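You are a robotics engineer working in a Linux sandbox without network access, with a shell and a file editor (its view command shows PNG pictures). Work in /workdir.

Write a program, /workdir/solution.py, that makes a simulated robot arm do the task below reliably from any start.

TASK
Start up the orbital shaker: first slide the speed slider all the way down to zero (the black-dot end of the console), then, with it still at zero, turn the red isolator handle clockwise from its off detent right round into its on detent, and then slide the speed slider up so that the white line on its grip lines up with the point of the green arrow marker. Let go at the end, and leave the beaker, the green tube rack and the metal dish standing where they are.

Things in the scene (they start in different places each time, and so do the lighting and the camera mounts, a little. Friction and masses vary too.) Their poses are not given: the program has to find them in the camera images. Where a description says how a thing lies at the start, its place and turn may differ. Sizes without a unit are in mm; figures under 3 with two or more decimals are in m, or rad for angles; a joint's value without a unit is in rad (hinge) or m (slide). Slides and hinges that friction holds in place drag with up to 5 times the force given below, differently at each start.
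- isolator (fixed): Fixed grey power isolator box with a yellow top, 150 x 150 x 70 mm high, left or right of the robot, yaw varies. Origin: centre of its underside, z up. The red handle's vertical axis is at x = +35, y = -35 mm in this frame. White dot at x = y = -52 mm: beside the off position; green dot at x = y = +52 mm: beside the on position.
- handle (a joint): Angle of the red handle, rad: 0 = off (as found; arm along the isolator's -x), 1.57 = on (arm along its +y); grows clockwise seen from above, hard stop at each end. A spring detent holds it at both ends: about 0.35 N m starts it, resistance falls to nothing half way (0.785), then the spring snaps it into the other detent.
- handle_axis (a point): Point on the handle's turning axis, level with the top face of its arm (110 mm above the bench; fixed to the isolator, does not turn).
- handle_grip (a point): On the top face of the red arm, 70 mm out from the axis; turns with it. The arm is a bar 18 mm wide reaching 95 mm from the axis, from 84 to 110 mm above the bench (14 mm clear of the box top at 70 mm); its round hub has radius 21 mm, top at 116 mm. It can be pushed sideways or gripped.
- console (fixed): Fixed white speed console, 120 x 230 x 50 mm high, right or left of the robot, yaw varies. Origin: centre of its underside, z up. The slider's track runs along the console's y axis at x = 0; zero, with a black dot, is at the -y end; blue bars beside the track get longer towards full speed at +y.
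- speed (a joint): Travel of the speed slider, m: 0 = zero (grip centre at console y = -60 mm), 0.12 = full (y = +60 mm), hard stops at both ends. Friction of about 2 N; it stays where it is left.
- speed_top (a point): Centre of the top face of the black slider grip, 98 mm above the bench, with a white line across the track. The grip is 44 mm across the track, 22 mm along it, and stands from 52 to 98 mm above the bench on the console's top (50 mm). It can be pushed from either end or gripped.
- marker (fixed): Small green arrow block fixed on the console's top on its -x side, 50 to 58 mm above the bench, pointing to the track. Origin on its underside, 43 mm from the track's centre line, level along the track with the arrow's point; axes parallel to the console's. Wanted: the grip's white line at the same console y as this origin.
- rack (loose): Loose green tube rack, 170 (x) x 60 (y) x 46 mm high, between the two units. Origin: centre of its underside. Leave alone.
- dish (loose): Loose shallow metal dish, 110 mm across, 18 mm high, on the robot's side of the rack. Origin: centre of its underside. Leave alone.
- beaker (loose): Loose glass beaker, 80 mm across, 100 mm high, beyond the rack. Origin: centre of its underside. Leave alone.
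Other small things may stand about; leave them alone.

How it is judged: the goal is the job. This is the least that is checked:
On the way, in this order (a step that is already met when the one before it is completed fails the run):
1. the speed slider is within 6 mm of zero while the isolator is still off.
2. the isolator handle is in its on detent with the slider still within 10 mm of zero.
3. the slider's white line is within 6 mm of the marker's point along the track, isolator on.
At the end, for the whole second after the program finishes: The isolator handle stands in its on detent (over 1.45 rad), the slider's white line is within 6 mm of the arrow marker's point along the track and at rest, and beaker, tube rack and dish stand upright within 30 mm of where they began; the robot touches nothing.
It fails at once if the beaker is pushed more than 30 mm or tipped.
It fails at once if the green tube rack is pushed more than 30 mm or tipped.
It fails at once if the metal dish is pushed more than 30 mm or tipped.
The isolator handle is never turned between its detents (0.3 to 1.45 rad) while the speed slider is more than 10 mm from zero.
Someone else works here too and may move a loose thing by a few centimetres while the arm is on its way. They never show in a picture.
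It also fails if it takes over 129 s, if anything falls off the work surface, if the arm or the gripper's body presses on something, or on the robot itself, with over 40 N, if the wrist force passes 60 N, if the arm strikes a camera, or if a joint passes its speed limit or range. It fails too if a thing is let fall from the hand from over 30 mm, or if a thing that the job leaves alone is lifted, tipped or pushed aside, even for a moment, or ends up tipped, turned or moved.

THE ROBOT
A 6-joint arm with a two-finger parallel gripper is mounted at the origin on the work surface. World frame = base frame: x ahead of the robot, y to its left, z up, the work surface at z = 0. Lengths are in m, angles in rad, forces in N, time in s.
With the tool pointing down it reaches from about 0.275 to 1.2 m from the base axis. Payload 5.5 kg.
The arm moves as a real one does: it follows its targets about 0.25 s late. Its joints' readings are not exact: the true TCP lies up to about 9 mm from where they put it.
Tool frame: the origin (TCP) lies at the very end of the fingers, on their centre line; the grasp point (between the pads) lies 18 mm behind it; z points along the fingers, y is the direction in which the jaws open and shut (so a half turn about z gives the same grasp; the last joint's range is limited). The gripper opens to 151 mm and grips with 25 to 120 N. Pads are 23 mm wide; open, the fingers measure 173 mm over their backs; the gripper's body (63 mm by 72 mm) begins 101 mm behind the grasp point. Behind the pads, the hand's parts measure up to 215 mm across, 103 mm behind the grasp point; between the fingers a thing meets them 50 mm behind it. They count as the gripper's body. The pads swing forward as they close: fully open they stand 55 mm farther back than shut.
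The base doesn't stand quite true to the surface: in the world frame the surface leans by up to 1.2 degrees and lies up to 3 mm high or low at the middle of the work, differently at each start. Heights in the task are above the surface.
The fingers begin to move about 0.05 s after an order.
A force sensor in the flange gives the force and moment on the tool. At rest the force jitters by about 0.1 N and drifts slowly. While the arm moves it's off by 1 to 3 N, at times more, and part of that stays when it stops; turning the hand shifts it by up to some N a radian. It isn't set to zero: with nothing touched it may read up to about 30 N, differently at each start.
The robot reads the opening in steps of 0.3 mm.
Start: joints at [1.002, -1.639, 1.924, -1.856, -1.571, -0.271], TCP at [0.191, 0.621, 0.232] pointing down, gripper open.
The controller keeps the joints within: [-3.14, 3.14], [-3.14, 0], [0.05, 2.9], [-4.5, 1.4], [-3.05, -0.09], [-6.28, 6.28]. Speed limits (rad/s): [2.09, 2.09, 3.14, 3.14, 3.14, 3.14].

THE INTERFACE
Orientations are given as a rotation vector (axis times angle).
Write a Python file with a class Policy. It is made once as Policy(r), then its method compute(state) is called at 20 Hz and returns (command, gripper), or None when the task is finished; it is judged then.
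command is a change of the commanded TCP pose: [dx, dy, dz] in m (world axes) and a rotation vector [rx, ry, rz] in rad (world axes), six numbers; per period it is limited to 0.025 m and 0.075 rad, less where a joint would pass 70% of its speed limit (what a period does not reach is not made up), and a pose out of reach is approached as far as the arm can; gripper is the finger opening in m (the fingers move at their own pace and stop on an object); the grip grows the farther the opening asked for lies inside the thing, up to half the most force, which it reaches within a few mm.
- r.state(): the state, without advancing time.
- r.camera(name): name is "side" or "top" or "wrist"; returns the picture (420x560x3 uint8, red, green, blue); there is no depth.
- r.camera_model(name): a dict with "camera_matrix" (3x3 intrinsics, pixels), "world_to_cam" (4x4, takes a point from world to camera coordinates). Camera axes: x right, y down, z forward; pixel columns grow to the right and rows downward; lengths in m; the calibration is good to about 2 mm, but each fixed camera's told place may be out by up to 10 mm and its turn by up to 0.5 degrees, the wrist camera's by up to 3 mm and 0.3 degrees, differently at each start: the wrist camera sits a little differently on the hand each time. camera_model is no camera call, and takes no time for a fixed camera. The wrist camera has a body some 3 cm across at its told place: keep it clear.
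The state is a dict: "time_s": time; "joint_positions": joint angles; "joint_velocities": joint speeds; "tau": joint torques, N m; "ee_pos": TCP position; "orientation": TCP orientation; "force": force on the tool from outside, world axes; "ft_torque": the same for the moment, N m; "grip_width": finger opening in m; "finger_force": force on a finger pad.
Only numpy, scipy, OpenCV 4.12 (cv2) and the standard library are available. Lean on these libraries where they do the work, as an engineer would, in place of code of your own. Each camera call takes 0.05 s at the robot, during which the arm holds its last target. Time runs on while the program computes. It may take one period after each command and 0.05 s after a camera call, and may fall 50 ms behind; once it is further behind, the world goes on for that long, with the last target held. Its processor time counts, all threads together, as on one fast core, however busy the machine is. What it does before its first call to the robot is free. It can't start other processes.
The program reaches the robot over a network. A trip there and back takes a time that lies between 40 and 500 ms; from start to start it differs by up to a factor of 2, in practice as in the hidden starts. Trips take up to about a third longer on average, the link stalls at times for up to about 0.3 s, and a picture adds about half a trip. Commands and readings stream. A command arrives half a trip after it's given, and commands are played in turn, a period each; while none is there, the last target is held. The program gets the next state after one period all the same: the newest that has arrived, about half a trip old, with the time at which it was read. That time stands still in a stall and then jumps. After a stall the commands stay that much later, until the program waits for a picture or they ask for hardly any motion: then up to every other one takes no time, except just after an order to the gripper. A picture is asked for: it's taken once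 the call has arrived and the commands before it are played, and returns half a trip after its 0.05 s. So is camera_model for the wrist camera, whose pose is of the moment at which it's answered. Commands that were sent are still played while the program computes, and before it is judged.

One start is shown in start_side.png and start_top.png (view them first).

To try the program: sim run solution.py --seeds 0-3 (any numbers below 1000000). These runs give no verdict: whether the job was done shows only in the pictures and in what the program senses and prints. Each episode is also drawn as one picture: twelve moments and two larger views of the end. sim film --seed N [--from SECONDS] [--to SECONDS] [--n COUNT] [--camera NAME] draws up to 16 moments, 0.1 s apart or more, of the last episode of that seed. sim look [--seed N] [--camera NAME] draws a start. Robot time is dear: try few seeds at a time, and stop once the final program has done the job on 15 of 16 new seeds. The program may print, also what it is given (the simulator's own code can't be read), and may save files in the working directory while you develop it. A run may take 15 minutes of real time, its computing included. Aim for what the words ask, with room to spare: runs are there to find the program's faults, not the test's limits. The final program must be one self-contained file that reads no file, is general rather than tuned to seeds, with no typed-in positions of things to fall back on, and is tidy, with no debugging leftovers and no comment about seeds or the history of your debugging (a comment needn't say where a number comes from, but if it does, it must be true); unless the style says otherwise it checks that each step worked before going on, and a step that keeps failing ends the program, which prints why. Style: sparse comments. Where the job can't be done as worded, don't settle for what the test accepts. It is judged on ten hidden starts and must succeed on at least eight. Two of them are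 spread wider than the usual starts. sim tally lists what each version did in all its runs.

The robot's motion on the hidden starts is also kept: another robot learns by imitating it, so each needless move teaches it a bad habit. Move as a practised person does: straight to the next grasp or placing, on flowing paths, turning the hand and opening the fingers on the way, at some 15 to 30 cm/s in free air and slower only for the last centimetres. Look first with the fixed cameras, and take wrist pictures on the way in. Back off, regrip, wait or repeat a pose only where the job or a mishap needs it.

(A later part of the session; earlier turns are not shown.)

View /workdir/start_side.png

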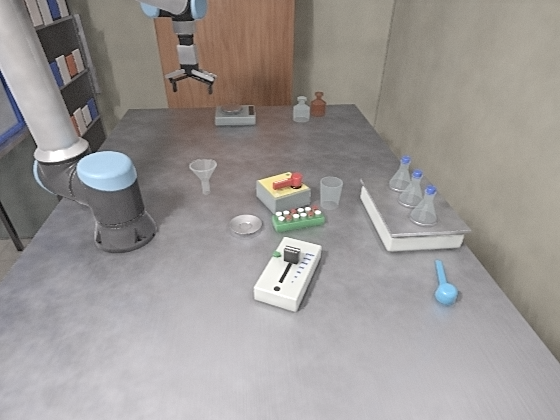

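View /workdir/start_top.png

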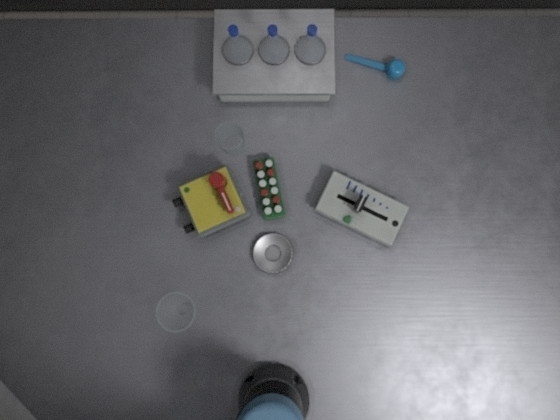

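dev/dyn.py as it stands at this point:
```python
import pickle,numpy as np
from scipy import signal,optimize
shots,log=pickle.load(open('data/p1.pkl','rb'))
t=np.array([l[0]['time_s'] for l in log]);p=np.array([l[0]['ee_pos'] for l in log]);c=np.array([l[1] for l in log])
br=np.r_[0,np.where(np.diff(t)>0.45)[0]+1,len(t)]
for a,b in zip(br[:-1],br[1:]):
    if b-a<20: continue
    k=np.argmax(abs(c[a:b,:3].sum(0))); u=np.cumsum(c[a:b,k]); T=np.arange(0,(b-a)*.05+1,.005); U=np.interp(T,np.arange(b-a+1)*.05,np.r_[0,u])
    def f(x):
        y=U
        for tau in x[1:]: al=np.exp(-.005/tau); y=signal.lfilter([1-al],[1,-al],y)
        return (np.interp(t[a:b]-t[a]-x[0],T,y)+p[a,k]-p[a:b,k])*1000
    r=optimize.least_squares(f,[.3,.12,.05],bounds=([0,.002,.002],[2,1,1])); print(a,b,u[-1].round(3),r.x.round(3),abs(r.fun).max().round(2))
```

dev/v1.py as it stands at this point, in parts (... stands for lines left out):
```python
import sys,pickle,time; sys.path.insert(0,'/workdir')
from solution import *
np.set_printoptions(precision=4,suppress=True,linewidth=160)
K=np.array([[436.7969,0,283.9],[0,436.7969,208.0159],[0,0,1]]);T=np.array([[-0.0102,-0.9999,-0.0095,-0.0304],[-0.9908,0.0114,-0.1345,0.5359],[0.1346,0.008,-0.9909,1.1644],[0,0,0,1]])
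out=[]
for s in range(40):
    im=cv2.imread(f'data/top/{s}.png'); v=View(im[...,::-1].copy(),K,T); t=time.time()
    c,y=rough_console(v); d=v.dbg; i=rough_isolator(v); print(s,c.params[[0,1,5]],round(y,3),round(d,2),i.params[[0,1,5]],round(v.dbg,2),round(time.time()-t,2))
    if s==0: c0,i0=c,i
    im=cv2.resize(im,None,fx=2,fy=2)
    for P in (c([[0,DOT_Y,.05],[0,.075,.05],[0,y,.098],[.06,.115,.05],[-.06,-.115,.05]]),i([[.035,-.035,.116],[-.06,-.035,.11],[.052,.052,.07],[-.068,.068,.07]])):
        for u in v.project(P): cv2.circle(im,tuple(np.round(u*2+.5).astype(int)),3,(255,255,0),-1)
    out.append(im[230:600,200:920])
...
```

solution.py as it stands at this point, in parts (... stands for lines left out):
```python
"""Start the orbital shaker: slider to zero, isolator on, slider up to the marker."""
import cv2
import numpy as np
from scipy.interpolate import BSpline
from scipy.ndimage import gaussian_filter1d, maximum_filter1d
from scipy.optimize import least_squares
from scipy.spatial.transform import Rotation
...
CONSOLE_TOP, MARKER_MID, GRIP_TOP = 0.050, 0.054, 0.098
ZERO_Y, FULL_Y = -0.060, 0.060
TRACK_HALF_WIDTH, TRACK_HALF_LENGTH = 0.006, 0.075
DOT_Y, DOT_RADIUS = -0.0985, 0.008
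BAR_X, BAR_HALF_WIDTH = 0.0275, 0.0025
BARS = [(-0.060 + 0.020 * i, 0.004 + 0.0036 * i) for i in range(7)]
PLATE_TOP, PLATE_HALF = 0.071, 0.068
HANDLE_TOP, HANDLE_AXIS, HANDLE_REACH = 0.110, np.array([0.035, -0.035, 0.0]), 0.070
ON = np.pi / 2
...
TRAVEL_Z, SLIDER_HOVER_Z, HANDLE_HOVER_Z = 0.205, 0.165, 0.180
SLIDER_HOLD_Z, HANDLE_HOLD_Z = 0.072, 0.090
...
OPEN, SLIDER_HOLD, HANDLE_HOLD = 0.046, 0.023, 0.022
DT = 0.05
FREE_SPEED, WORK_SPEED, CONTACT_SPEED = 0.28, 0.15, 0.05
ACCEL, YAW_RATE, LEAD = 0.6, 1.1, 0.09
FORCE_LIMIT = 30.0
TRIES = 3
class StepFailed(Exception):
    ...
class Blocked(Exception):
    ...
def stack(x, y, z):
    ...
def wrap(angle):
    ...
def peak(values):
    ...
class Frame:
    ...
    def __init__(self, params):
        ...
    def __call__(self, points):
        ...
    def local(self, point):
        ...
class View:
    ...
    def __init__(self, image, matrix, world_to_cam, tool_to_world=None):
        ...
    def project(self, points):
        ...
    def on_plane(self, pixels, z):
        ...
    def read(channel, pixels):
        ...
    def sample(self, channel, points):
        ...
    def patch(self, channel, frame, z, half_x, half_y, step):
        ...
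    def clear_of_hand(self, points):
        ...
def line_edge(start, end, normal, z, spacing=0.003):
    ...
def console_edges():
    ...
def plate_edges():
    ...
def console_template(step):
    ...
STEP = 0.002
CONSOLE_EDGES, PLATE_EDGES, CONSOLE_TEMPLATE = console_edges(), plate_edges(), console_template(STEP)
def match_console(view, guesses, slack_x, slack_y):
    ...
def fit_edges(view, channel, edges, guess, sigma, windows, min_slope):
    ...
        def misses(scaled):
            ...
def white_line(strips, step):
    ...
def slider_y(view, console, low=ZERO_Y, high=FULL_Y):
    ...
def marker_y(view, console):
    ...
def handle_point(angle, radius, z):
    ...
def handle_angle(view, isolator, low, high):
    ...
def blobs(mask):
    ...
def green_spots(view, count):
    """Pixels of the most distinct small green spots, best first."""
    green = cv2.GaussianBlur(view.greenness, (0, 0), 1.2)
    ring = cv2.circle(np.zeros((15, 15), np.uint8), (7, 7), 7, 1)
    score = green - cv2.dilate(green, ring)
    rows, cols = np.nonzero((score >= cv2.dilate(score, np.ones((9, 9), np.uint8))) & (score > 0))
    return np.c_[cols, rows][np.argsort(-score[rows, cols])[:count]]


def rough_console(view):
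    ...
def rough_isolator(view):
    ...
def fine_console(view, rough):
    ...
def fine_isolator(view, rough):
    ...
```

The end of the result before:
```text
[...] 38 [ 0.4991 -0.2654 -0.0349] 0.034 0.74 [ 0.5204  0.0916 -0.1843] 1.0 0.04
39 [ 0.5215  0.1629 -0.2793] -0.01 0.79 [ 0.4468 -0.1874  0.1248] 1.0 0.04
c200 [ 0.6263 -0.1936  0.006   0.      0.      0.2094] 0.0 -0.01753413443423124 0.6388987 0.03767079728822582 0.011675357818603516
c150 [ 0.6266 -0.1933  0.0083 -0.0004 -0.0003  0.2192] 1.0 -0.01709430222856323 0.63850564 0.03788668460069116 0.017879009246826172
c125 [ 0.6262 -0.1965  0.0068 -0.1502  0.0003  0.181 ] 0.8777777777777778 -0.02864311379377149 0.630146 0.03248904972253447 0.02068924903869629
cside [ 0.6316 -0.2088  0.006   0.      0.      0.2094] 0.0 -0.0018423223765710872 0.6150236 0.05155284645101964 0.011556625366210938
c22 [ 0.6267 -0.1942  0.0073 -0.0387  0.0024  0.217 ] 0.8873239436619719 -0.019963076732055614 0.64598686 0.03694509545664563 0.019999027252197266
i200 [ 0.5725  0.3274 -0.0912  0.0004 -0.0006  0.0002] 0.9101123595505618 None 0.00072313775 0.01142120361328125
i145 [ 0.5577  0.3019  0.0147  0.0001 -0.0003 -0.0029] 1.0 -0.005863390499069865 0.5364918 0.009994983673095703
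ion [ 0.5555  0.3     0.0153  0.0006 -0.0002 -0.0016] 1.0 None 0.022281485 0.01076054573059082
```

```bash
cd /workdir; cat > dev/ba.py <<'E'
import sys,pickle; sys.path.insert(0,'/workdir')
import solution as S
from solution import *
np.set_printoptions(precision=2,suppress=True,linewidth=160)
shots,log=pickle.load(open('data/p1.pkl','rb'))
F=Frame([0.6266,-0.1933,0.0083,0,0,0.2192]); I=Frame([0.5577,0.3019,0.0147,0,0,-0.003])
tiles=[]
for n,im,m,st in shots[1:]:
    Tt=np.eye(4); Tt[:3,:3]=Rotation.from_rotvec(st['orientation']).as_matrix(); Tt[:3,3]=st['ee_pos']
    v=View(im,m['camera_matrix'],m['world_to_cam'],Tt)
    def edge(ch,f,p,d,al,z,sign=1):
        t=np.arange(-3,3.01,.1)/1000; p=np.array([*p,z])/1000; d=np.array([*d,0.]); a=np.cross([0,0,1],d)
        P=p+t[None,:,None]*d+np.linspace(-al,al,9)[:,None,None]/1000*a
        g=gaussian_filter1d(v.sample(ch,f(P)).mean(0)*sign,6,order=1); i,h=peak(g); return ((p+d*(t[0]+i*1e-4))@abs(d)*1000)
    if n[0]=='c':
        g=v.grey
        print(n,'ends',np.array([edge(g,F,(0,s*75),(0,s),3,50) for s in(-1,1)]),'w',np.array([edge(g,F,(s*6,y),(s,0),5,50) for y in (-65,65) for s in(-1,1)]),'dot',np.array([edge(g,F,(0,-98.5+s*8),(0,s),1,50) for s in(-1,1)]+[edge(g,F,(s*8,-98.5),(s,0),1,50) for s in(-1,1)]))
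        b=np.array([[edge(g,F,(30.5,y+s*2.5),(0,s),1,50) for s in(-1,1)] for y in range(-60,61,20)]); print('  bars',b.mean(1),np.diff(b)[:,0],np.array([edge(g,F,(27.5,y),(-1,0),1,50) for y in range(-60,61,20)]),np.array([edge(g,F,(27.5+l*1e3,y*1e3),(1,0),1,50) for y,l in BARS]))
        print('  slider',slider_y(v,F),marker_y(v,F), 'outline',np.array([edge(g,F,(-25,s*114),(0,-s),15,50) for s in(-1,1)]))
        tiles.append(v.patch(im,F,.05,.065,.125,.0004))
    else:
        for nm,ch in (('warm',v.warmth),('grey',v.grey)):
            print(n,nm,np.array([edge(ch,I,(-68,0),(1,0),20,71),edge(ch,I,(-40,68),(0,-1),20,71),edge(ch,I,(-40,-68),(0,1),20,71),edge(ch,I,(68,10),(-1,0),5,71)]))
        gr=v.greenness
        print('  green',np.array([edge(gr,I,(52+s*6.5,52),(-s,0),1,71) for s in(-1,1)]+[edge(gr,I,(52,52+s*6.5),(0,-s),1,71) for s in(-1,1)]),'stripe',np.array([edge(v.paleness,I,(-25,-35+s*2.3),(0,-s),10,110) for s in (-1,1)]),edge(v.paleness,I,(-51,-35),(1,0),1,110))
        tiles.append(cv2.resize(v.patch(im,I,.071,.08,.08,.0005),(tiles[0].shape[0],)*2)); 
A=np.vstack([np.hstack(tiles[0:3]),np.hstack(tiles[3:5]+[tiles[0]*0])]); B=np.hstack(tiles[5:]); cv2.imwrite('m.png',np.vstack([A,np.pad(B,((0,0),(0,A.shape[1]-B.shape[1]),(0,0)))])[...,::-1])
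E
python3 dev/ba.py
```

View /workdir/m.png

```text
c200 ends [-74.88  74.56] w [-5.03  6.1  -5.55  5.5 ] dot [-107.03  -89.68   -7.84    9.04]
  bars [-60.18 -40.15 -17.64   0.08  21.91  40.24  60.15] [5.76 5.79 5.21 5.27 5.42 5.4  5.17] [28.17 27.82 25.96 27.48 24.99 27.55 27.66] [31.38 34.87 39.87 41.52 46.48 47.87 50.88]
  slider -0.017501192054965448 0.037738554106831544 outline [-112.52  113.54]
c150 ends [-74.72  74.95] w [-5.44  6.72 -6.08  5.31] dot [-106.69  -89.35   -8.32    9.04]
  bars [-58.22 -39.82 -18.13   0.54  19.87  41.32  58.69] [2.55 5.44 4.47 5.26 4.3  4.02 3.32] [27.86 27.88 28.12 27.29 25.17 25.09 28.93] [31.39 34.91 40.75 41.6  44.73 46.5  52.9 ]
  slider -0.01709619349661725 0.037873051443216836 outline [-112.25  113.64]
c125 ends [-74.35  75.36] w [-5.51  5.8  -6.19  5.29] dot [-106.48  -89.26   -8.37    8.82]
  bars [-59.89 -39.6  -18.47   0.56  20.63  40.7   60.88] [7.07 5.61 3.77 5.2  8.2  5.05 5.49] [30.5  27.41 25.13 27.3  27.97 27.11 27.04] [31.28 34.64 39.22 41.43 43.33 47.55 53.45]
  slider -0.016934688353019665 0.038286152205023044 outline [-112.12  113.65]
cside ends [-75.92  73.63] w [-4.91  3.49 -9.    6.28] dot [-104.66  -88.26   -8.73    8.39]
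  bars [-58.29 -40.06 -20.06   0.01  19.12  39.58  59.72] [4.88 6.17 9.32 5.24 7.38 6.67 2.99] [25.13 27.72 28.41 27.22 25.33 25.32 27.4 ] [33.62 35.6  40.03 41.64 48.42 48.59 50.61]
  slider -0.017537752418555173 0.035856456309871776 outline [-112.78  114.05]
c22 ends [-74.57  74.94] w [-5.13  5.98 -5.51  5.21] dot [-106.59  -89.68   -7.89    9.05]
  bars [-59.98 -39.82 -17.34   0.41  20.7   40.63  60.47] [6.07 5.11 5.69 5.09 5.59 5.17 4.98] [27.81 27.95 29.48 27.98 27.13 27.35 27.26] [31.43 34.62 39.16 41.77 45.11 48.6  51.93]
  slider -0.017150067921171727 0.03798660642353057 outline [-112.22  113.75]
i200 warm [-67.88  68.07 -68.17  66.93]
i200 grey [-67.59  67.82 -68.12  71.  ]
  green [45.76 58.32 43.54 59.54] stripe [-37.87 -33.24] -53.01878240257501
i145 warm [-68.03  67.94 -68.04  69.45]
i145 grey [-67.66  67.88 -67.91  66.71]
  green [46.3  60.23 45.98 59.14] stripe [-37.74 -33.23] -53.076309457421296
ion warm [-69.73  66.39 -69.52  66.1 ]
ion grey [-70.12  70.08 -65.79  68.86]
  green [43.58 56.66 43.47 56.66] stripe [-39.36 -34.75] -51.4199779689312
```

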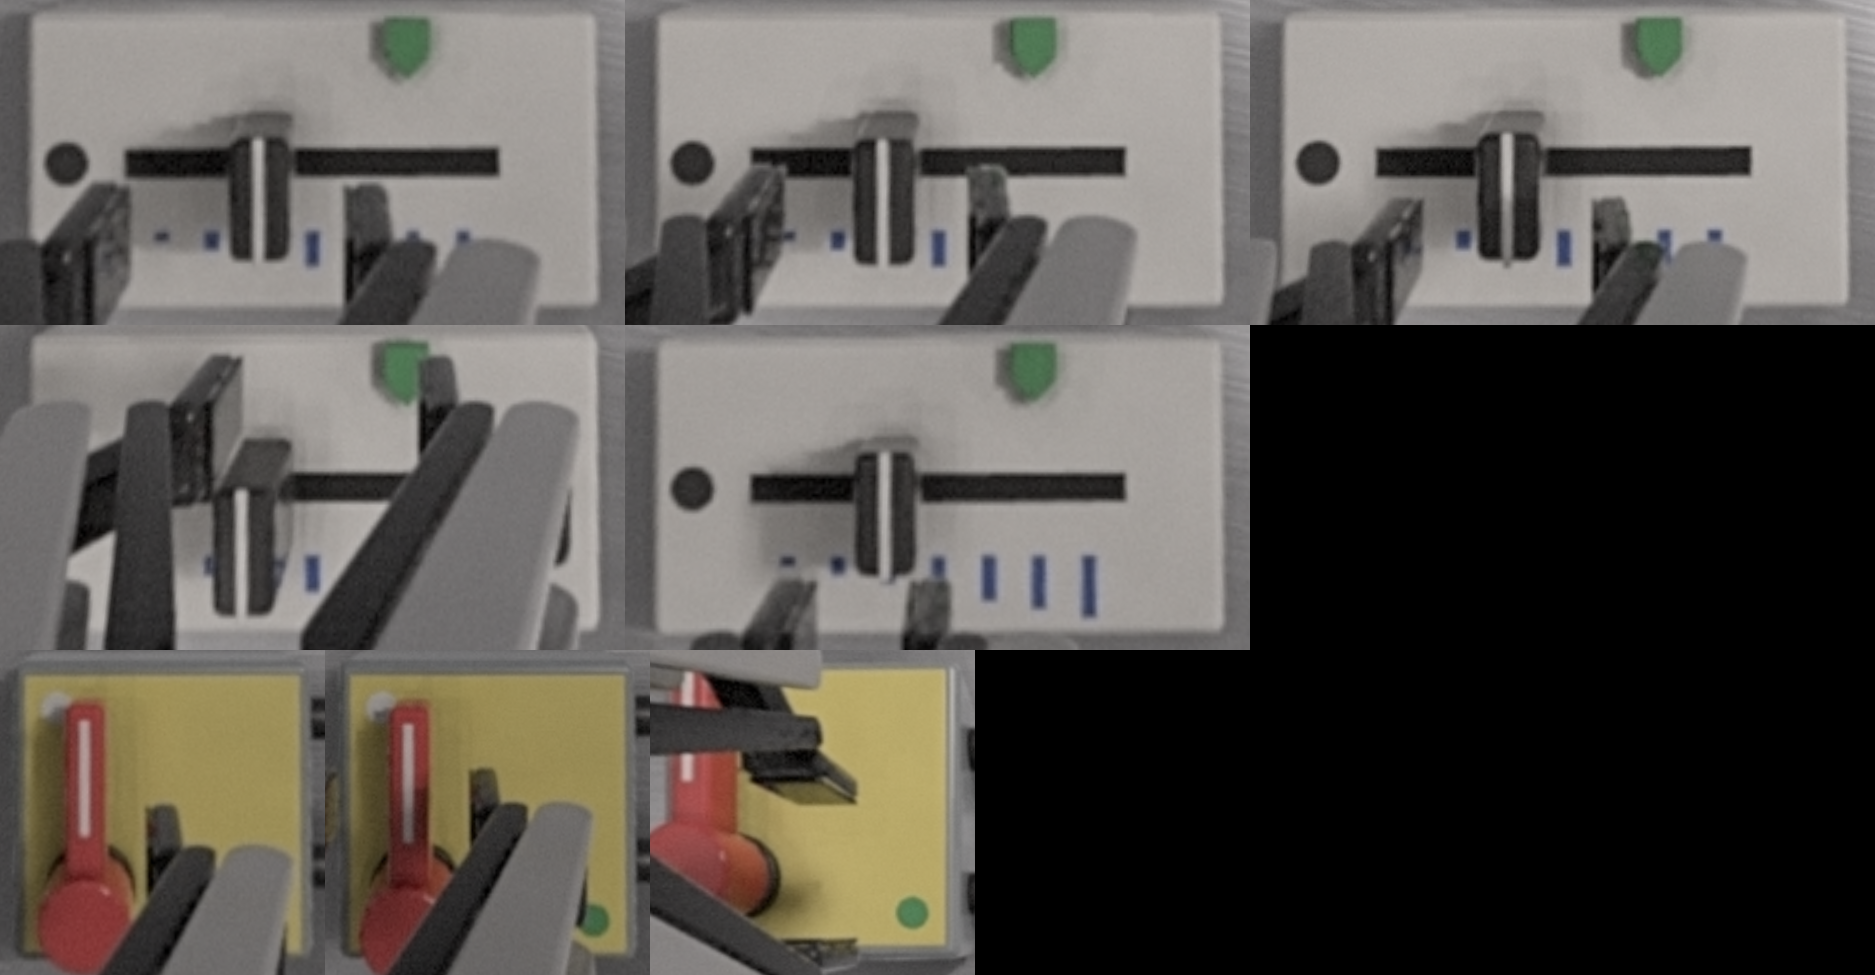

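```bash
cd /workdir; cat > solution.py <<'E'
"""Start the orbital shaker: slider to zero, isolator on, slider up to the marker."""
import cv2
import numpy as np
from scipy.ndimage import gaussian_filter1d, maximum_filter1d
from scipy.optimize import least_squares
from scipy.spatial.transform import Rotation

cv2.setNumThreads(1)

# Geometry in each unit's own frame, m.
CONSOLE_TOP, MARKER_MID, GRIP_TOP, GRIP_LENGTH = 0.050, 0.054, 0.098, 0.022
ZERO_Y, FULL_Y = -0.060, 0.060
TRACK_HALF_WIDTH, TRACK_HALF_LENGTH = 0.0056, 0.0746
DOT_Y, DOT_RADIUS = -0.098, 0.0086
BAR_X, BAR_HALF_WIDTH = 0.0274, 0.0026
BARS = [(-0.060 + 0.020 * i, 0.004 + 0.0034 * i) for i in range(7)]
PLATE_TOP, PLATE_HALF = 0.071, 0.068
HANDLE_TOP, HANDLE_AXIS, HANDLE_REACH = 0.110, np.array([0.035, -0.035, 0.0]), 0.070
ON = np.pi / 2

TRAVEL_Z, SLIDER_LOOK_Z, HANDLE_LOOK_Z = 0.195, 0.165, 0.180
SLIDER_HOLD_Z, HANDLE_HOLD_Z = 0.072, 0.090

# The holds leave a little play, so that the stiff arm never fights a unit's own guide.
OPEN, SLIDER_HOLD, HANDLE_HOLD = 0.046, 0.023, 0.022
STOP_PRESS, SNAP_ANGLE = 0.0005, 0.07
SLIDER_TOLERANCE, HANDLE_TOLERANCE = 0.0015, 0.06

DT, LEAD = 0.05, 0.09
FREE_SPEED, WORK_SPEED, CONTACT_SPEED = 0.28, 0.15, 0.04
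ACCEL, YAW_RATE = 0.6, 1.15
FORCE_LIMIT = 30.0
TRIES = 3


class Mishap(Exception):
    """One try at a step went wrong."""


class GiveUp(Exception):
    """A step keeps failing."""


def stack(x, y, z):
    return np.stack(np.broadcast_arrays(x, y, z), axis=-1).astype(float)


def wrap(angle):
    return (angle + np.pi) % (2 * np.pi) - np.pi


def tool_pose(state):
    pose = np.eye(4)
    pose[:3, :3] = Rotation.from_rotvec(state["orientation"]).as_matrix()
    pose[:3, 3] = state["ee_pos"]
    return pose


def handle_point(angle, radius, z):
    return HANDLE_AXIS + stack(-radius * np.cos(angle), radius * np.sin(angle), z)


class Frame:
    """Pose of a unit: x, y, z, lean about x, lean about y, yaw."""

    def __init__(self, params):
        self.params = np.array(params, float)
        self.yaw = self.params[5]
        self.rot = Rotation.from_euler("zyx", self.params[:2:-1]).as_matrix()

    def __call__(self, points):
        return np.asarray(points) @ self.rot.T + self.params[:3]

    def varied(self, heights, degrees):
        return [Frame(self.params + [0, 0, z, 0, 0, a]) for z in heights for a in np.radians(degrees)]


# ---------------------------------------------------------------- vision

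class View:
    """A white-balanced picture that is read at world points."""

    def __init__(self, image, matrix, world_to_cam, tool=None):
        tint = np.median(image[:len(image) // 2:4, ::4].reshape(-1, 3), axis=0) + 1
        self.image = np.clip(image * (tint.mean() / tint).astype(np.float32), 0, 255)
        red, green, blue = cv2.split(self.image)
        self.grey = (red + green + blue) / 3
        self.paleness = np.minimum(green, blue)
        self.warmth = red - blue
        self.greenness = (green - np.maximum(red, blue)) / (3 * self.grey + 30)
        self.matrix, self.tool = matrix, tool
        self.place(world_to_cam)

    def place(self, world_to_cam):
        self.projection = self.matrix @ world_to_cam[:3]
        self.centre = np.linalg.inv(world_to_cam)[:3, 3]

    def project(self, points):
        q = points @ self.projection[:, :3].T + self.projection[:, 3]
        return q[..., :2] / q[..., 2:]

    def on_plane(self, pixels, z):
        rays = stack(pixels[:, 0], pixels[:, 1], 1) @ np.linalg.inv(self.projection[:, :3]).T
        return self.centre + rays * (z - self.centre[2]) / rays[:, 2:]

    @staticmethod
    def read(channel, pixels):
        return cv2.remap(channel, pixels.astype(np.float32), None, cv2.INTER_LINEAR,
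                         borderMode=cv2.BORDER_REPLICATE)

    def sample(self, channel, points):
        return self.read(channel, self.project(points))

    def patch(self, channel, frame, corner, shape, step):
        """A level plane of a frame seen square on: rows along its x, columns along its y."""
        plane = np.vstack([np.c_[frame.rot[:, 1] * step, frame.rot[:, 0] * step, frame(corner)], [0, 0, 1]])
        return cv2.warpPerspective(channel, self.projection @ plane, tuple(shape[::-1]),
                                   flags=cv2.INTER_LINEAR | cv2.WARP_INVERSE_MAP,
                                   borderMode=cv2.BORDER_REPLICATE)

    def clear_of_hand(self, points):
        """Which points the camera sees past the half-open fingers and their links."""
        if self.tool is None:
            return np.ones(len(points), bool)
        rot, tip = self.tool[:3, :3], self.tool[:3, 3]
        eye, rays = (self.centre - tip) @ rot, (points - self.centre) @ rot
        x, y, _ = (eye - rays * eye[2] / rays[:, 2:]).T
        return (x > 0.016) | ((x > 0.004) & (np.abs(y) > 0.052))


class Pattern:
    """The look of a unit's top: a template for finding it, and edges for fitting it."""
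    STEP = 0.002

    def __init__(self, channel, z, x_range, y_range, is_high, edges, min_slope):
        self.channel, self.edges, self.min_slope = channel, edges, min_slope
        self.corner = np.array([x_range[0], y_range[0], z])
        fine = self.STEP / 5
        x, y = np.meshgrid(np.arange(*x_range, fine), np.arange(*y_range, fine), indexing="ij")
        self.template = cv2.GaussianBlur(is_high(x, y).astype(np.float32), (0, 0), 4)[::5, ::5].copy()

    def match(self, view, guesses, slack_x, slack_y):
        """Best score and frame of the template around any of the guessed frames."""
        slack = np.round(np.array([slack_x, slack_y]) / self.STEP).astype(int)
        back = np.r_[slack * self.STEP, 0]
        best = (-1.0, guesses[0])
        for guess in guesses:
            patch = view.patch(getattr(view, self.channel), guess, self.corner - back,
                               self.template.shape + 2 * slack, self.STEP)
            _, score, _, (j, i) = cv2.minMaxLoc(cv2.matchTemplate(patch, self.template, cv2.TM_CCOEFF_NORMED))
            if score > best[0]:
                best = (score, Frame([*guess(self.STEP * stack(i, j, 0) - back), *guess.params[3:]]))
        return best

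    def fit(self, view, guess, sigma, windows):
        """Frame that best fits the edges, within about sigma of the guess, and the share of edges it fits."""
        frame, sigma, scaled = guess, np.array(sigma), np.zeros(6)
        for window in windows:
            seen = self.edges[view.clear_of_hand(frame(self.edges[:, :3]))]
            if len(seen) < 20:
                return frame, 0.0
            pixels = view.project(frame(seen[:, :3]))
            along = view.project(frame(seen[:, :3] + 0.001 * np.cross([0, 0, 1], seen[:, 3:]))) - pixels
            normals = np.c_[-along[:, 1], along[:, 0]] / np.linalg.norm(along, axis=1, keepdims=True)
            offsets = np.arange(-window - 2, window + 2.1, 0.5)
            profiles = view.read(getattr(view, self.channel), pixels[:, None] + offsets[:, None] * normals[:, None])
            index, slope = steepest(profiles)
            found = pixels + (offsets[0] + 0.5 * index)[:, None] * normals
            good = 2 * slope > self.min_slope

            def misses(s):
                model = view.project(Frame(guess.params + s * sigma)(seen[good, :3]))
                return np.sum((model - found[good]) * normals[good], axis=1)

            def residuals(s):
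                miss = misses(s) / (window / 4)
                return np.r_[np.sign(miss) * np.sqrt(np.log1p(miss ** 2)), s]

            scaled = least_squares(residuals, scaled, method="lm", ftol=1e-5, max_nfev=150).x
            frame = Frame(guess.params + scaled * sigma)
        return frame, np.sum(np.abs(misses(scaled)) < 1.0) / len(seen)


def steepest(profiles):
    """Interpolated index and slope of the steepest rise in each row."""
    slopes = gaussian_filter1d(profiles, 1.6, order=1)
    i = np.argmax(slopes[:, 4:-4], axis=1) + 4
    a, b, c = (slopes[np.arange(len(i)), i + k] for k in (-1, 0, 1))
    return i + np.clip(0.5 * (a - c) / np.minimum(a - 2 * b + c, -1e-9), -1, 1), b


def line_edge(start, end, normal, z, spacing=0.003):
    """Rows of x, y, z and the normal along which the pattern's channel rises."""
    count = max(2, round(np.linalg.norm(np.subtract(end, start)) / spacing))
    return np.c_[np.linspace(start, end, count), np.full(count, z), np.tile([*normal, 0], (count, 1))]


def console_pattern():
    w, h, z = TRACK_HALF_WIDTH, TRACK_HALF_LENGTH, CONSOLE_TOP
    around = np.linspace(0, 2 * np.pi, 24, endpoint=False)
    ring = stack(np.cos(around), np.sin(around), 0)
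    edges = [np.c_[[0, DOT_Y, z] + DOT_RADIUS * ring, ring]]
    for s in (-1, 1):
        edges.append(line_edge((s * w, 0.003 - h), (s * w, h - 0.003), (s, 0), z))
        edges.append(line_edge((-0.0035, s * h), (0.0035, s * h), (0, s), z, 0.001))
        for y, length in BARS[1:]:
            y += s * BAR_HALF_WIDTH
            edges.append(line_edge((BAR_X + 0.002, y), (BAR_X + length - 0.002, y), (0, s), z))

    def is_white(x, y):
        return ((np.abs(x) > w) | (np.abs(y) > h)) & (np.hypot(x, y - DOT_Y) > DOT_RADIUS)

    return Pattern("grey", z, (-0.030, 0.018), (-0.111, 0.111), is_white, np.vstack(edges), 6)


def isolator_pattern():
    h, e, z = PLATE_HALF, PLATE_HALF - 0.004, PLATE_TOP
    edges = [line_edge((s * h, -e), (s * h, e), (-s, 0), z) for s in (-1, 1)]
    edges += [line_edge((-e, s * h), (e, s * h), (0, -s), z) for s in (-1, 1)]

    def is_yellow(x, y):
        return np.maximum(np.abs(x), np.abs(y)) < h

    return Pattern("warmth", z, (-0.086, -0.010), (-0.086, 0.086), is_yellow, np.vstack(edges), 3)


CONSOLE, ISOLATOR = console_pattern(), isolator_pattern()


def white_line(strips, step):
    """Column and contrast of a thin white line on a dark bar; the rows are cuts across the line."""
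    near, far = round(0.004 / step), round(0.007 / step)
    strips = gaussian_filter1d(strips, 0.0006 / step, axis=1)
    flank, shift = maximum_filter1d(strips, far - near + 1, axis=1), (near + far) // 2
    flanks = np.maximum(np.roll(flank, shift, 1), np.roll(flank, -shift, 1))
    contrast = np.median((strips - flanks) / (strips + 10), axis=0)
    column = far + np.argmax(contrast[far:-far])
    around = np.arange(column - near, column + near + 1)
    profile = np.median(strips[:, around], axis=0)
    weight = np.maximum(profile - 0.5 * (profile.max() + max(profile[0], profile[-1])), 0) + 1e-9
    return weight @ around / weight.sum(), contrast[column]


def slider_y(view, console, low, high):
    """Console y of the grip's white line."""
    step = 0.00025
    xs, ys = np.linspace(-0.017, 0.005, 15), np.arange(low - 0.014, high + 0.014, step)
    column, contrast = white_line(view.sample(view.grey, console(stack(xs[:, None], ys, GRIP_TOP))), step)
    if contrast < 0.15:
        raise Mishap("the slider's white line is not to be seen")
    return ys[0] + column * step


def marker_y(view, console):
    """Console y of the green arrow."""
    step = 0.0005
    xs, ys = np.arange(-0.055, -0.042, step), np.arange(-0.085, 0.085, step)
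    profile = view.sample(view.greenness, console(stack(xs[:, None], ys, MARKER_MID))).mean(axis=0)
    profile -= np.median(profile)
    if profile.max() < 0.03:
        raise Mishap("the green arrow is not to be seen")
    centre = ys[np.argmax(gaussian_filter1d(profile, 0.005 / step))]
    weight = np.clip(profile / profile.max() - 0.3, 0, 0.4) * (np.abs(ys - centre) < 0.016)
    return weight @ ys / weight.sum()


def handle_angle(view, isolator, low, high):
    """Angle of the white stripe on the handle's arm."""
    step = 0.004
    radii, angles = np.linspace(0.060, 0.082, 15), np.arange(low - 0.22, high + 0.22, step)
    strips = view.sample(view.paleness, isolator(handle_point(angles, radii[:, None], HANDLE_TOP)))
    column, contrast = white_line(strips, step * radii.mean())
    if contrast < 0.15:
        raise Mishap("the handle's stripe is not to be seen")
    return angles[0] + column * step


def pad_offset(view, opening):
    """How far along the tool's y the edge-on pad appears from where it is; 0 if it doesn't show."""
    step = 0.0004
    shifts = np.arange(0.008, -0.008, -step)
    points = stack(0.0, opening / 2 + shifts, np.linspace(-0.004, -0.030, 14)[:, None])
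    profile = view.sample(view.grey, points @ view.tool[:3, :3].T + view.tool[:3, 3]).mean(axis=0)
    (index,), (slope,) = steepest(profile[None])
    return shifts[0] - index * step if slope > 3 else 0.0


def green_spots(view, count):
    """Pixels of the most distinct small green spots, best first."""
    green = cv2.GaussianBlur(view.greenness, (0, 0), 1.2)
    score = green - cv2.dilate(green, cv2.circle(np.zeros((15, 15), np.uint8), (7, 7), 7, 1))
    rows, cols = np.nonzero((score >= cv2.dilate(score, np.ones((9, 9), np.uint8))) & (score > 0))
    return np.c_[cols, rows][np.argsort(-score[rows, cols])[:count]]


def find_console(view):
    """Rough console frame and slider y from above, searched around likely arrow markers."""
    score, console = -1.0, None
    for x, y, _ in view.on_plane(green_spots(view, 12), MARKER_MID):
        guesses = [Frame([x + 0.047 * np.cos(a), y + 0.047 * np.sin(a), 0, 0, 0, a])
                   for a in np.radians(np.arange(-180, 180, 6))]
        _, rough = CONSOLE.match(view, guesses, 0.010, 0.064)
        match = CONSOLE.match(view, rough.varied([0], np.arange(-4, 5)), 0.006, 0.006)
        if match[0] > score:
            score, console = match
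        if score > 0.65:
            break
    if score < 0.5:
        raise Mishap("no console in the top picture")
    step = 0.002
    xs = np.array([-0.019, -0.016, -0.013, 0.013, 0.016, 0.019])
    ys = np.arange(ZERO_Y - 0.01, FULL_Y + 0.01, step)
    profile = view.sample(view.grey, console(stack(xs[:, None], ys, GRIP_TOP))).mean(axis=0)
    return console, np.clip(ys[np.argmin(gaussian_filter1d(profile, 0.008 / step))], ZERO_Y, FULL_Y)


def find_isolator(view):
    """Rough isolator frame from above: a yellow square, oriented by its red handle."""
    smooth = cv2.GaussianBlur(view.image, (0, 0), 0.8).astype(np.uint8)
    hue, saturation, _ = cv2.split(cv2.cvtColor(smooth, cv2.COLOR_RGB2HSV))
    yellow = ((hue >= 11) & (hue <= 42) & (saturation > 60)).astype(np.uint8)
    red = cv2.dilate((((hue < 9) | (hue > 168)) & (saturation > 60)).astype(np.float32), np.ones((5, 5), np.uint8))
    handle = handle_point(0.0, np.linspace(-0.012, 0.085, 25), HANDLE_TOP)[None]
    best, isolator = 0.55, None
    for contour in cv2.findContours(yellow, cv2.RETR_EXTERNAL, cv2.CHAIN_APPROX_NONE)[0]:
        outline = view.on_plane(contour[:, 0], PLATE_TOP)[:, :2].astype(np.float32)
        (x, y), size, degrees = cv2.minAreaRect(outline)
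        if min(size) < 0.085 or not 0.11 < max(size) < 0.18:
            continue
        square, _ = ISOLATOR.fit(view, Frame([x, y, 0, 0, 0, np.radians(degrees)]),
                                 [0.02, 0.02, 0, 0, 0, 0.1], (8, 4))
        for frame in square.varied([0], [0, 90, 180, 270]):
            score = view.sample(red, frame(handle)).mean()
            if score > best:
                best, isolator = score, frame
    if isolator is None:
        raise Mishap("no isolator in the top picture")
    return isolator


def locate(pattern, view, rough):
    """Exact frame of a unit from the wrist camera."""
    _, guess = pattern.match(view, rough.varied([-0.018, -0.006, 0.006, 0.018], [-3, -1, 1, 3]), 0.04, 0.04)
    frame, share = pattern.fit(view, guess, [0.01, 0.01, 0.015, 0.006, 0.006, 0.05], (6, 3, 2))
    if share < 0.5:
        raise Mishap("the wrist picture doesn't fit the unit")
    return frame


def relocate(pattern, view, known):
    """Frame of an already located unit, trimmed to a new wrist picture."""
    frame, share = pattern.fit(view, known, [0.004, 0.004, 0.002, 0.001, 0.001, 0.005], (7, 3, 2))
    if share < 0.35:
        raise Mishap("the wrist picture doesn't fit the unit")
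    return frame


# ---------------------------------------------------------------- paths

def rounded(corners, radius):
    """Dense points along a polyline whose corners are rounded."""
    u = np.linspace(0, 1, 30)[1:, None]
    points = [corners[0][None]]
    for k in range(1, len(corners) - 1):
        before, corner, after = corners[k - 1:k + 2]
        ends = []
        for other, shared in ((before, k > 1), (after, k < len(corners) - 2)):
            length = np.linalg.norm(other - corner) + 1e-9
            ends.append(corner + (other - corner) * min(radius / length, 0.5 if shared else 1.0))
        points.append((1 - u) * points[-1][-1] + u * ends[0])
        points.append((1 - u) ** 2 * ends[0] + 2 * u * (1 - u) * corner + u ** 2 * ends[1])
    points.append((1 - u) * points[-1][-1] + u * corners[-1])
    return np.vstack(points)


def arc_length(points):
    return np.r_[0, np.cumsum(np.linalg.norm(np.diff(points, axis=0), axis=1) + 1e-9)]


def timed(path, speed, slow_length):
    """Poses (x, y, z, yaw), one per period, along a path whose last stretch is slow."""
    along = arc_length(path * [1, 1, 1, 0.02])
    s = np.linspace(0, along[-1], 300)
    path = np.column_stack([np.interp(s, along, column) for column in path.T])
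    cap = np.minimum(speed, YAW_RATE * s[1] / (np.abs(np.gradient(path[:, 3])) + 1e-12))
    cap = np.where(s > s[-1] - slow_length, np.minimum(cap, CONTACT_SPEED), cap)
    cap[[0, -1]] = 0
    v = np.sqrt(np.min(cap ** 2 + 2 * ACCEL * np.abs(s[:, None] - s), axis=1))
    t = np.r_[0, np.cumsum(2 * s[1] / (v[1:] + v[:-1]))]
    ticks = np.arange(-DT, t[-1] + 3 * DT, DT)
    poses = np.column_stack([np.interp(ticks, t, column) for column in path.T])
    poses = gaussian_filter1d(poses, 1.0, axis=0, mode="nearest", radius=2)
    # Targets run a little ahead, since the arm follows them late.
    poses += LEAD * np.gradient(poses, DT, axis=0)
    poses[-1] = path[-1]
    return poses


# ---------------------------------------------------------------- the job

class Policy:
    def __init__(self, r):
        self.r = r
        self.state = r.state()
        self.sync()
        self.opening = OPEN
        model = r.camera_model("wrist")
        self.wrist_matrix = model["camera_matrix"]
        self.tool_to_cam = model["world_to_cam"] @ tool_pose(r.state())
        self.console = self.isolator = self.slider = self.marker = None
        self.script = self.run()

    def compute(self, state):
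        self.state = state
        command = next(self.script, None)
        return None if command is None else (command, self.opening)

    def run(self):
        try:
            yield from self.attempt("finding the units", self.survey)
            yield from self.attempt("sliding to zero", self.slide_to_zero)
            yield from self.attempt("switching on", self.switch_on)
            yield from self.attempt("setting the speed", self.set_speed)
            yield from self.withdraw()
            print(f"done: slider {1000 * (self.slider - self.marker):+.1f} mm from the marker, isolator on")
        except GiveUp as reason:
            print(f"stopped: {reason}")

    def attempt(self, name, step):
        for count in range(TRIES):
            try:
                return (yield from step(retry=count > 0))
            except Mishap as mishap:
                print(f"{name}: {mishap}")
                if self.pose[2] < SLIDER_LOOK_Z - 0.025:
                    yield from self.grip(OPEN)
                    yield from self.withdraw()
        raise GiveUp(f"{name} failed {TRIES} times")

    # Steps

    def survey(self, retry):
        model = self.r.camera_model("top")
        view = View(self.r.camera("top"), model["camera_matrix"], model["world_to_cam"])
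        self.console, self.slider = find_console(view)
        self.isolator = find_isolator(view)
        yield from ()

    def slide_to_zero(self, retry):
        yield from self.look_at_console()
        yield from self.enter(self.slider_pose(self.slider))
        yield from self.slide(ZERO_Y, STOP_PRESS)

    def switch_on(self, retry):
        yield from self.travel(self.look_pose(self.handle_pose(0.0), HANDLE_LOOK_Z, 0.015))
        view = yield from self.look()
        self.isolator = locate(ISOLATOR, view, self.isolator)
        start = handle_angle(view, self.isolator, 0.0, ON if retry else 0.0)
        if start > ON - HANDLE_TOLERANCE:
            return
        yield from self.enter(self.handle_pose(start))
        yield from self.grip(HANDLE_HOLD)
        end = ON if retry else ON - SNAP_ANGLE
        arc = np.array([self.handle_pose(a) for a in np.linspace(start, end, 60)])
        yield from self.follow(arc, WORK_SPEED, 0.004, guarded=True)
        yield from self.grip(OPEN)
        view = self.wrist_view()
        angle = handle_angle(view, relocate(ISOLATOR, view, self.isolator), end - 0.15, ON)
        if angle < ON - HANDLE_TOLERANCE:
            raise Mishap(f"the handle stands at {angle:.2f} rad")

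    def set_speed(self, retry):
        if retry:
            yield from self.look_at_console()
            yield from self.enter(self.slider_pose(self.slider))
        else:
            yield from self.travel(self.slider_pose(self.slider), entering=True)
        yield from self.slide(self.marker, 0.0)

    def look_at_console(self):
        yield from self.travel(self.look_pose(self.slider_pose(self.slider), SLIDER_LOOK_Z, 0.012))
        view = yield from self.look()
        # The pad's edge in the picture shows how the camera really sits along the jaws.
        self.tool_to_cam[:3, 3] += pad_offset(view, self.state["grip_width"]) * self.tool_to_cam[:3, 1]
        view.place(self.tool_to_cam @ np.linalg.inv(view.tool))
        self.console = locate(CONSOLE, view, self.console)
        self.slider = slider_y(view, self.console, ZERO_Y, FULL_Y)
        self.marker = marker_y(view, self.console)

    def slide(self, goal, press):
        """Take the slider between the open jaws to a console y, let go and check it."""
        aim = goal
        for _ in range(TRIES):
            overrun = np.sign(goal - self.slider) * ((SLIDER_HOLD - GRIP_LENGTH) / 2 + press)
            yield from self.grip(SLIDER_HOLD)
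            line = np.array([self.pose, self.slider_pose(aim + overrun)])
            yield from self.follow(line, WORK_SPEED, 0.008, guarded=True)
            yield from self.grip(OPEN)
            view = self.wrist_view()
            console = relocate(CONSOLE, view, self.console)
            self.slider = slider_y(view, console, aim, aim)
            if abs(self.slider - goal) < SLIDER_TOLERANCE:
                return
            aim += goal - self.slider
        raise Mishap(f"the slider stays {1000 * (self.slider - goal):+.1f} mm off")

    # Poses, as x, y, z, yaw. The wrist camera is kept on each unit's -x side.

    def facing(self, yaw):
        yaw = self.pose[3] + wrap(yaw - self.pose[3])
        return yaw - 2 * np.pi * (yaw > 5.3) + 2 * np.pi * (yaw < -3.5)

    def slider_pose(self, y):
        return np.r_[self.console([0, y, SLIDER_HOLD_Z]), self.facing(self.console.yaw + np.pi)]

    def handle_pose(self, angle):
        point = self.isolator(handle_point(angle, HANDLE_REACH, HANDLE_HOLD_Z))
        return np.r_[point, self.facing(self.isolator.yaw + np.pi) - angle]

    @staticmethod
    def look_pose(pose, z, beyond):
        x, y, _, yaw = pose
        return np.array([x - beyond * np.cos(yaw), y - beyond * np.sin(yaw), z, yaw])

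    # Motion

    def travel(self, goal, entering=False):
        """Go over everything on the bench to a pose, turning the hand on the way."""
        start, end = self.pose[:3], goal[:3]
        leaving = start[2] < SLIDER_LOOK_Z - 0.025
        if not leaving and not entering and np.linalg.norm(end - start) < 0.1:
            corners = [start, end]
        else:
            corners = [start] + [np.r_[start[:2], TRAVEL_Z]] * int(leaving)
            if entering:
                corners.append(np.r_[end[:2], TRAVEL_Z])
            else:
                back = start[:2] - end[:2]
                corners.append(np.r_[end[:2] + back * min(0.4, 0.08 / (np.linalg.norm(back) + 1e-9)), TRAVEL_Z])
            corners.append(end)
        points = rounded(corners, 0.07)
        s = arc_length(points)
        turned = np.interp(s, [0.04 * leaving, s[-1] - 0.06 * entering], [self.pose[3], goal[3]])
        yield from self.follow(np.c_[points, turned], FREE_SPEED, 0.01 * entering)

    def enter(self, goal):
        """Come down from a look, lined up before the fingers pass the top of the grip."""
        corners = [self.pose[:3], goal[:3] + [0, 0, 0.055], goal[:3]]
        points = rounded(corners, 0.025)
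        s = arc_length(points)
        turned = np.interp(s, [0, s[-1] - 0.035], [self.pose[3], goal[3]])
        yield from self.follow(np.c_[points, turned], WORK_SPEED, 0.005, guarded=True)

    def withdraw(self):
        top = np.r_[self.pose[:2], SLIDER_LOOK_Z, self.pose[3]]
        yield from self.follow(np.array([self.pose, top]), FREE_SPEED)

    def follow(self, path, speed, slow_length=0.0, guarded=False):
        resting = self.force()
        for target in timed(path, speed, slow_length):
            if guarded and np.linalg.norm(self.force() - resting) > FORCE_LIMIT:
                raise Mishap("the hand is blocked")
            step = target - self.pose
            step /= max(1.0, np.linalg.norm(step[:3]) / 0.024, abs(step[3]) / 0.073)
            self.pose = self.pose + step
            yield np.r_[step[:3], 0, 0, step[3]]

    def hold(self, periods):
        for _ in range(periods):
            yield np.zeros(6)

    def grip(self, opening):
        self.opening = opening
        yield from self.hold(4)

    # Sensing

    def force(self):
        return tool_pose(self.state)[:3, :3].T @ self.state["force"]

    def sync(self):
        tool = tool_pose(self.state)
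        self.pose = np.r_[tool[:3, 3], np.arctan2(tool[1, 0], tool[0, 0])]

    def wrist_view(self):
        image = self.r.camera("wrist")
        self.state = self.r.state()
        tool = tool_pose(self.state)
        return View(image, self.wrist_matrix, self.tool_to_cam @ np.linalg.inv(tool), tool)

    def look(self):
        yield from self.hold(3)
        return self.wrist_view()
E
cat > dev/v2.py <<'E'
import sys,pickle,time; sys.path.insert(0,'/workdir')
from solution import *
np.set_printoptions(precision=4,suppress=True,linewidth=160)
K=np.array([[436.7969,0,283.9],[0,436.7969,208.0159],[0,0,1]]);T=np.array([[-0.0102,-0.9999,-0.0095,-0.0304],[-0.9908,0.0114,-0.1345,0.5359],[0.1346,0.008,-0.9909,1.1644],[0,0,0,1]])
out=[]
for s in range(40):
    im=cv2.imread(f'data/top/{s}.png'); v=View(im[...,::-1].copy(),K,T); t=time.time()
    c,y=find_console(v); i=find_isolator(v); print(s,round(CONSOLE.match(v,[c],.004,.004)[0],2),round(time.time()-t,2),end=' | ')
    if s==0: c0,i0=c,i
    im=cv2.resize(im,None,fx=2,fy=2)
    for P in (c([[0,DOT_Y,.05],[0,.075,.05],[0,y,.098],[.06,.115,.05],[-.06,-.115,.05]]),i([[.035,-.035,.116],[-.06,-.035,.11],[.052,.052,.07],[-.068,.068,.07]])):
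        for u in v.project(P): cv2.circle(im,tuple(np.round(u*2+.5).astype(int)),4,(255,255,0),-1)
    out.append(im[250:560,200:920])
print()
cv2.imwrite('m.png',cv2.resize(np.vstack([np.hstack(out[i:i+4]) for i in range(0,40,4)]),None,fx=.6,fy=.6,interpolation=cv2.INTER_AREA))
shots,log=pickle.load(open('data/p1.pkl','rb'))
for n,im,m,st in shots[1:]:
    v=View(im,m['camera_matrix'],m['world_to_cam'],tool_pose(st)); t=time.time()
    try:
      if n[0]=='c':
        f=locate(CONSOLE,v,c0); print(n,f.params,slider_y(v,f,ZERO_Y,FULL_Y),marker_y(v,f),time.time()-t)
      else:
        f=locate(ISOLATOR,v,i0); print(n,f.params,handle_angle(v,f,0,ON),time.time()-t)
    except Mishap as e: print(n,e)
    print('   pad',pad_offset(v,st['grip_width']))
E
python3 dev/v2.py
```

View /workdir/m.png

```text
0 0.84 0.05 | 1 0.77 0.05 | 2 0.82 0.05 | 3 0.73 0.05 | 4 0.84 0.05 | 5 0.78 0.08 | 6 0.84 0.05 | 7 0.81 0.05 | 8 0.79 0.05 | 9 0.8 0.05 | 10 0.8 0.05 | 11 0.83 0.05 | 12 0.78 0.05 | 13 0.76 0.08 | 14 0.8 0.05 | 15 0.71 0.09 | 16 0.79 0.05 | 17 0.84 0.05 | 18 0.86 0.05 | 19 0.81 0.05 | 20 0.87 0.05 | 21 0.8 0.05 | 22 0.81 0.05 | 23 0.77 0.05 | 24 0.78 0.09 | 25 0.7 0.05 | 26 0.81 0.05 | 27 0.8 0.05 | 28 0.73 0.05 | 29 0.8 0.05 | 30 0.76 0.05 | 31 0.83 0.05 | 32 0.77 0.05 | 33 0.8 0.05 | 34 0.67 0.05 | 35 0.8 0.05 | 36 0.79 0.05 | 37 0.78 0.05 | 38 0.76 0.05 | 39 0.81 0.05 | 
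c200 [ 0.6269 -0.1933  0.0082  0.     -0.      0.224 ] -0.017424834922813028 0.038047493397726555 0.017309188842773438
   pad 0.0008357359081506725
c150 [ 0.6263 -0.1931  0.009   0.0002 -0.0002  0.2238] -0.017241817834755778 0.037775569200543584 0.016498565673828125
   pad 0.0008232389211654664
c125 [ 0.6261 -0.1928  0.0093  0.0001 -0.0008  0.2231] -0.017373967690062823 0.03778536312202092 0.017383337020874023
   pad 0.0007784796744585033
cside the wrist picture doesn't fit the unit
   pad 0.0008592670500278468
c22 [ 0.6264 -0.193   0.0094  0.0004  0.0005  0.2238] -0.017278803950495518 0.03784243988780335 0.018282413482666016
   pad -0.00018755061626434325
i200 [ 0.5579  0.3018  0.0153  0.     -0.0016  6.2813] -0.004522955245274601 0.016961097717285156
   pad 0.000772453564405441
i145 [ 0.5577  0.3019  0.0147  0.0001 -0.0006  6.2804] -0.005886526900464734 0.01650691032409668
   pad 0.0007424961090087886
ion the wrist picture doesn't fit the unit
   pad 0.0008439162969589228
```

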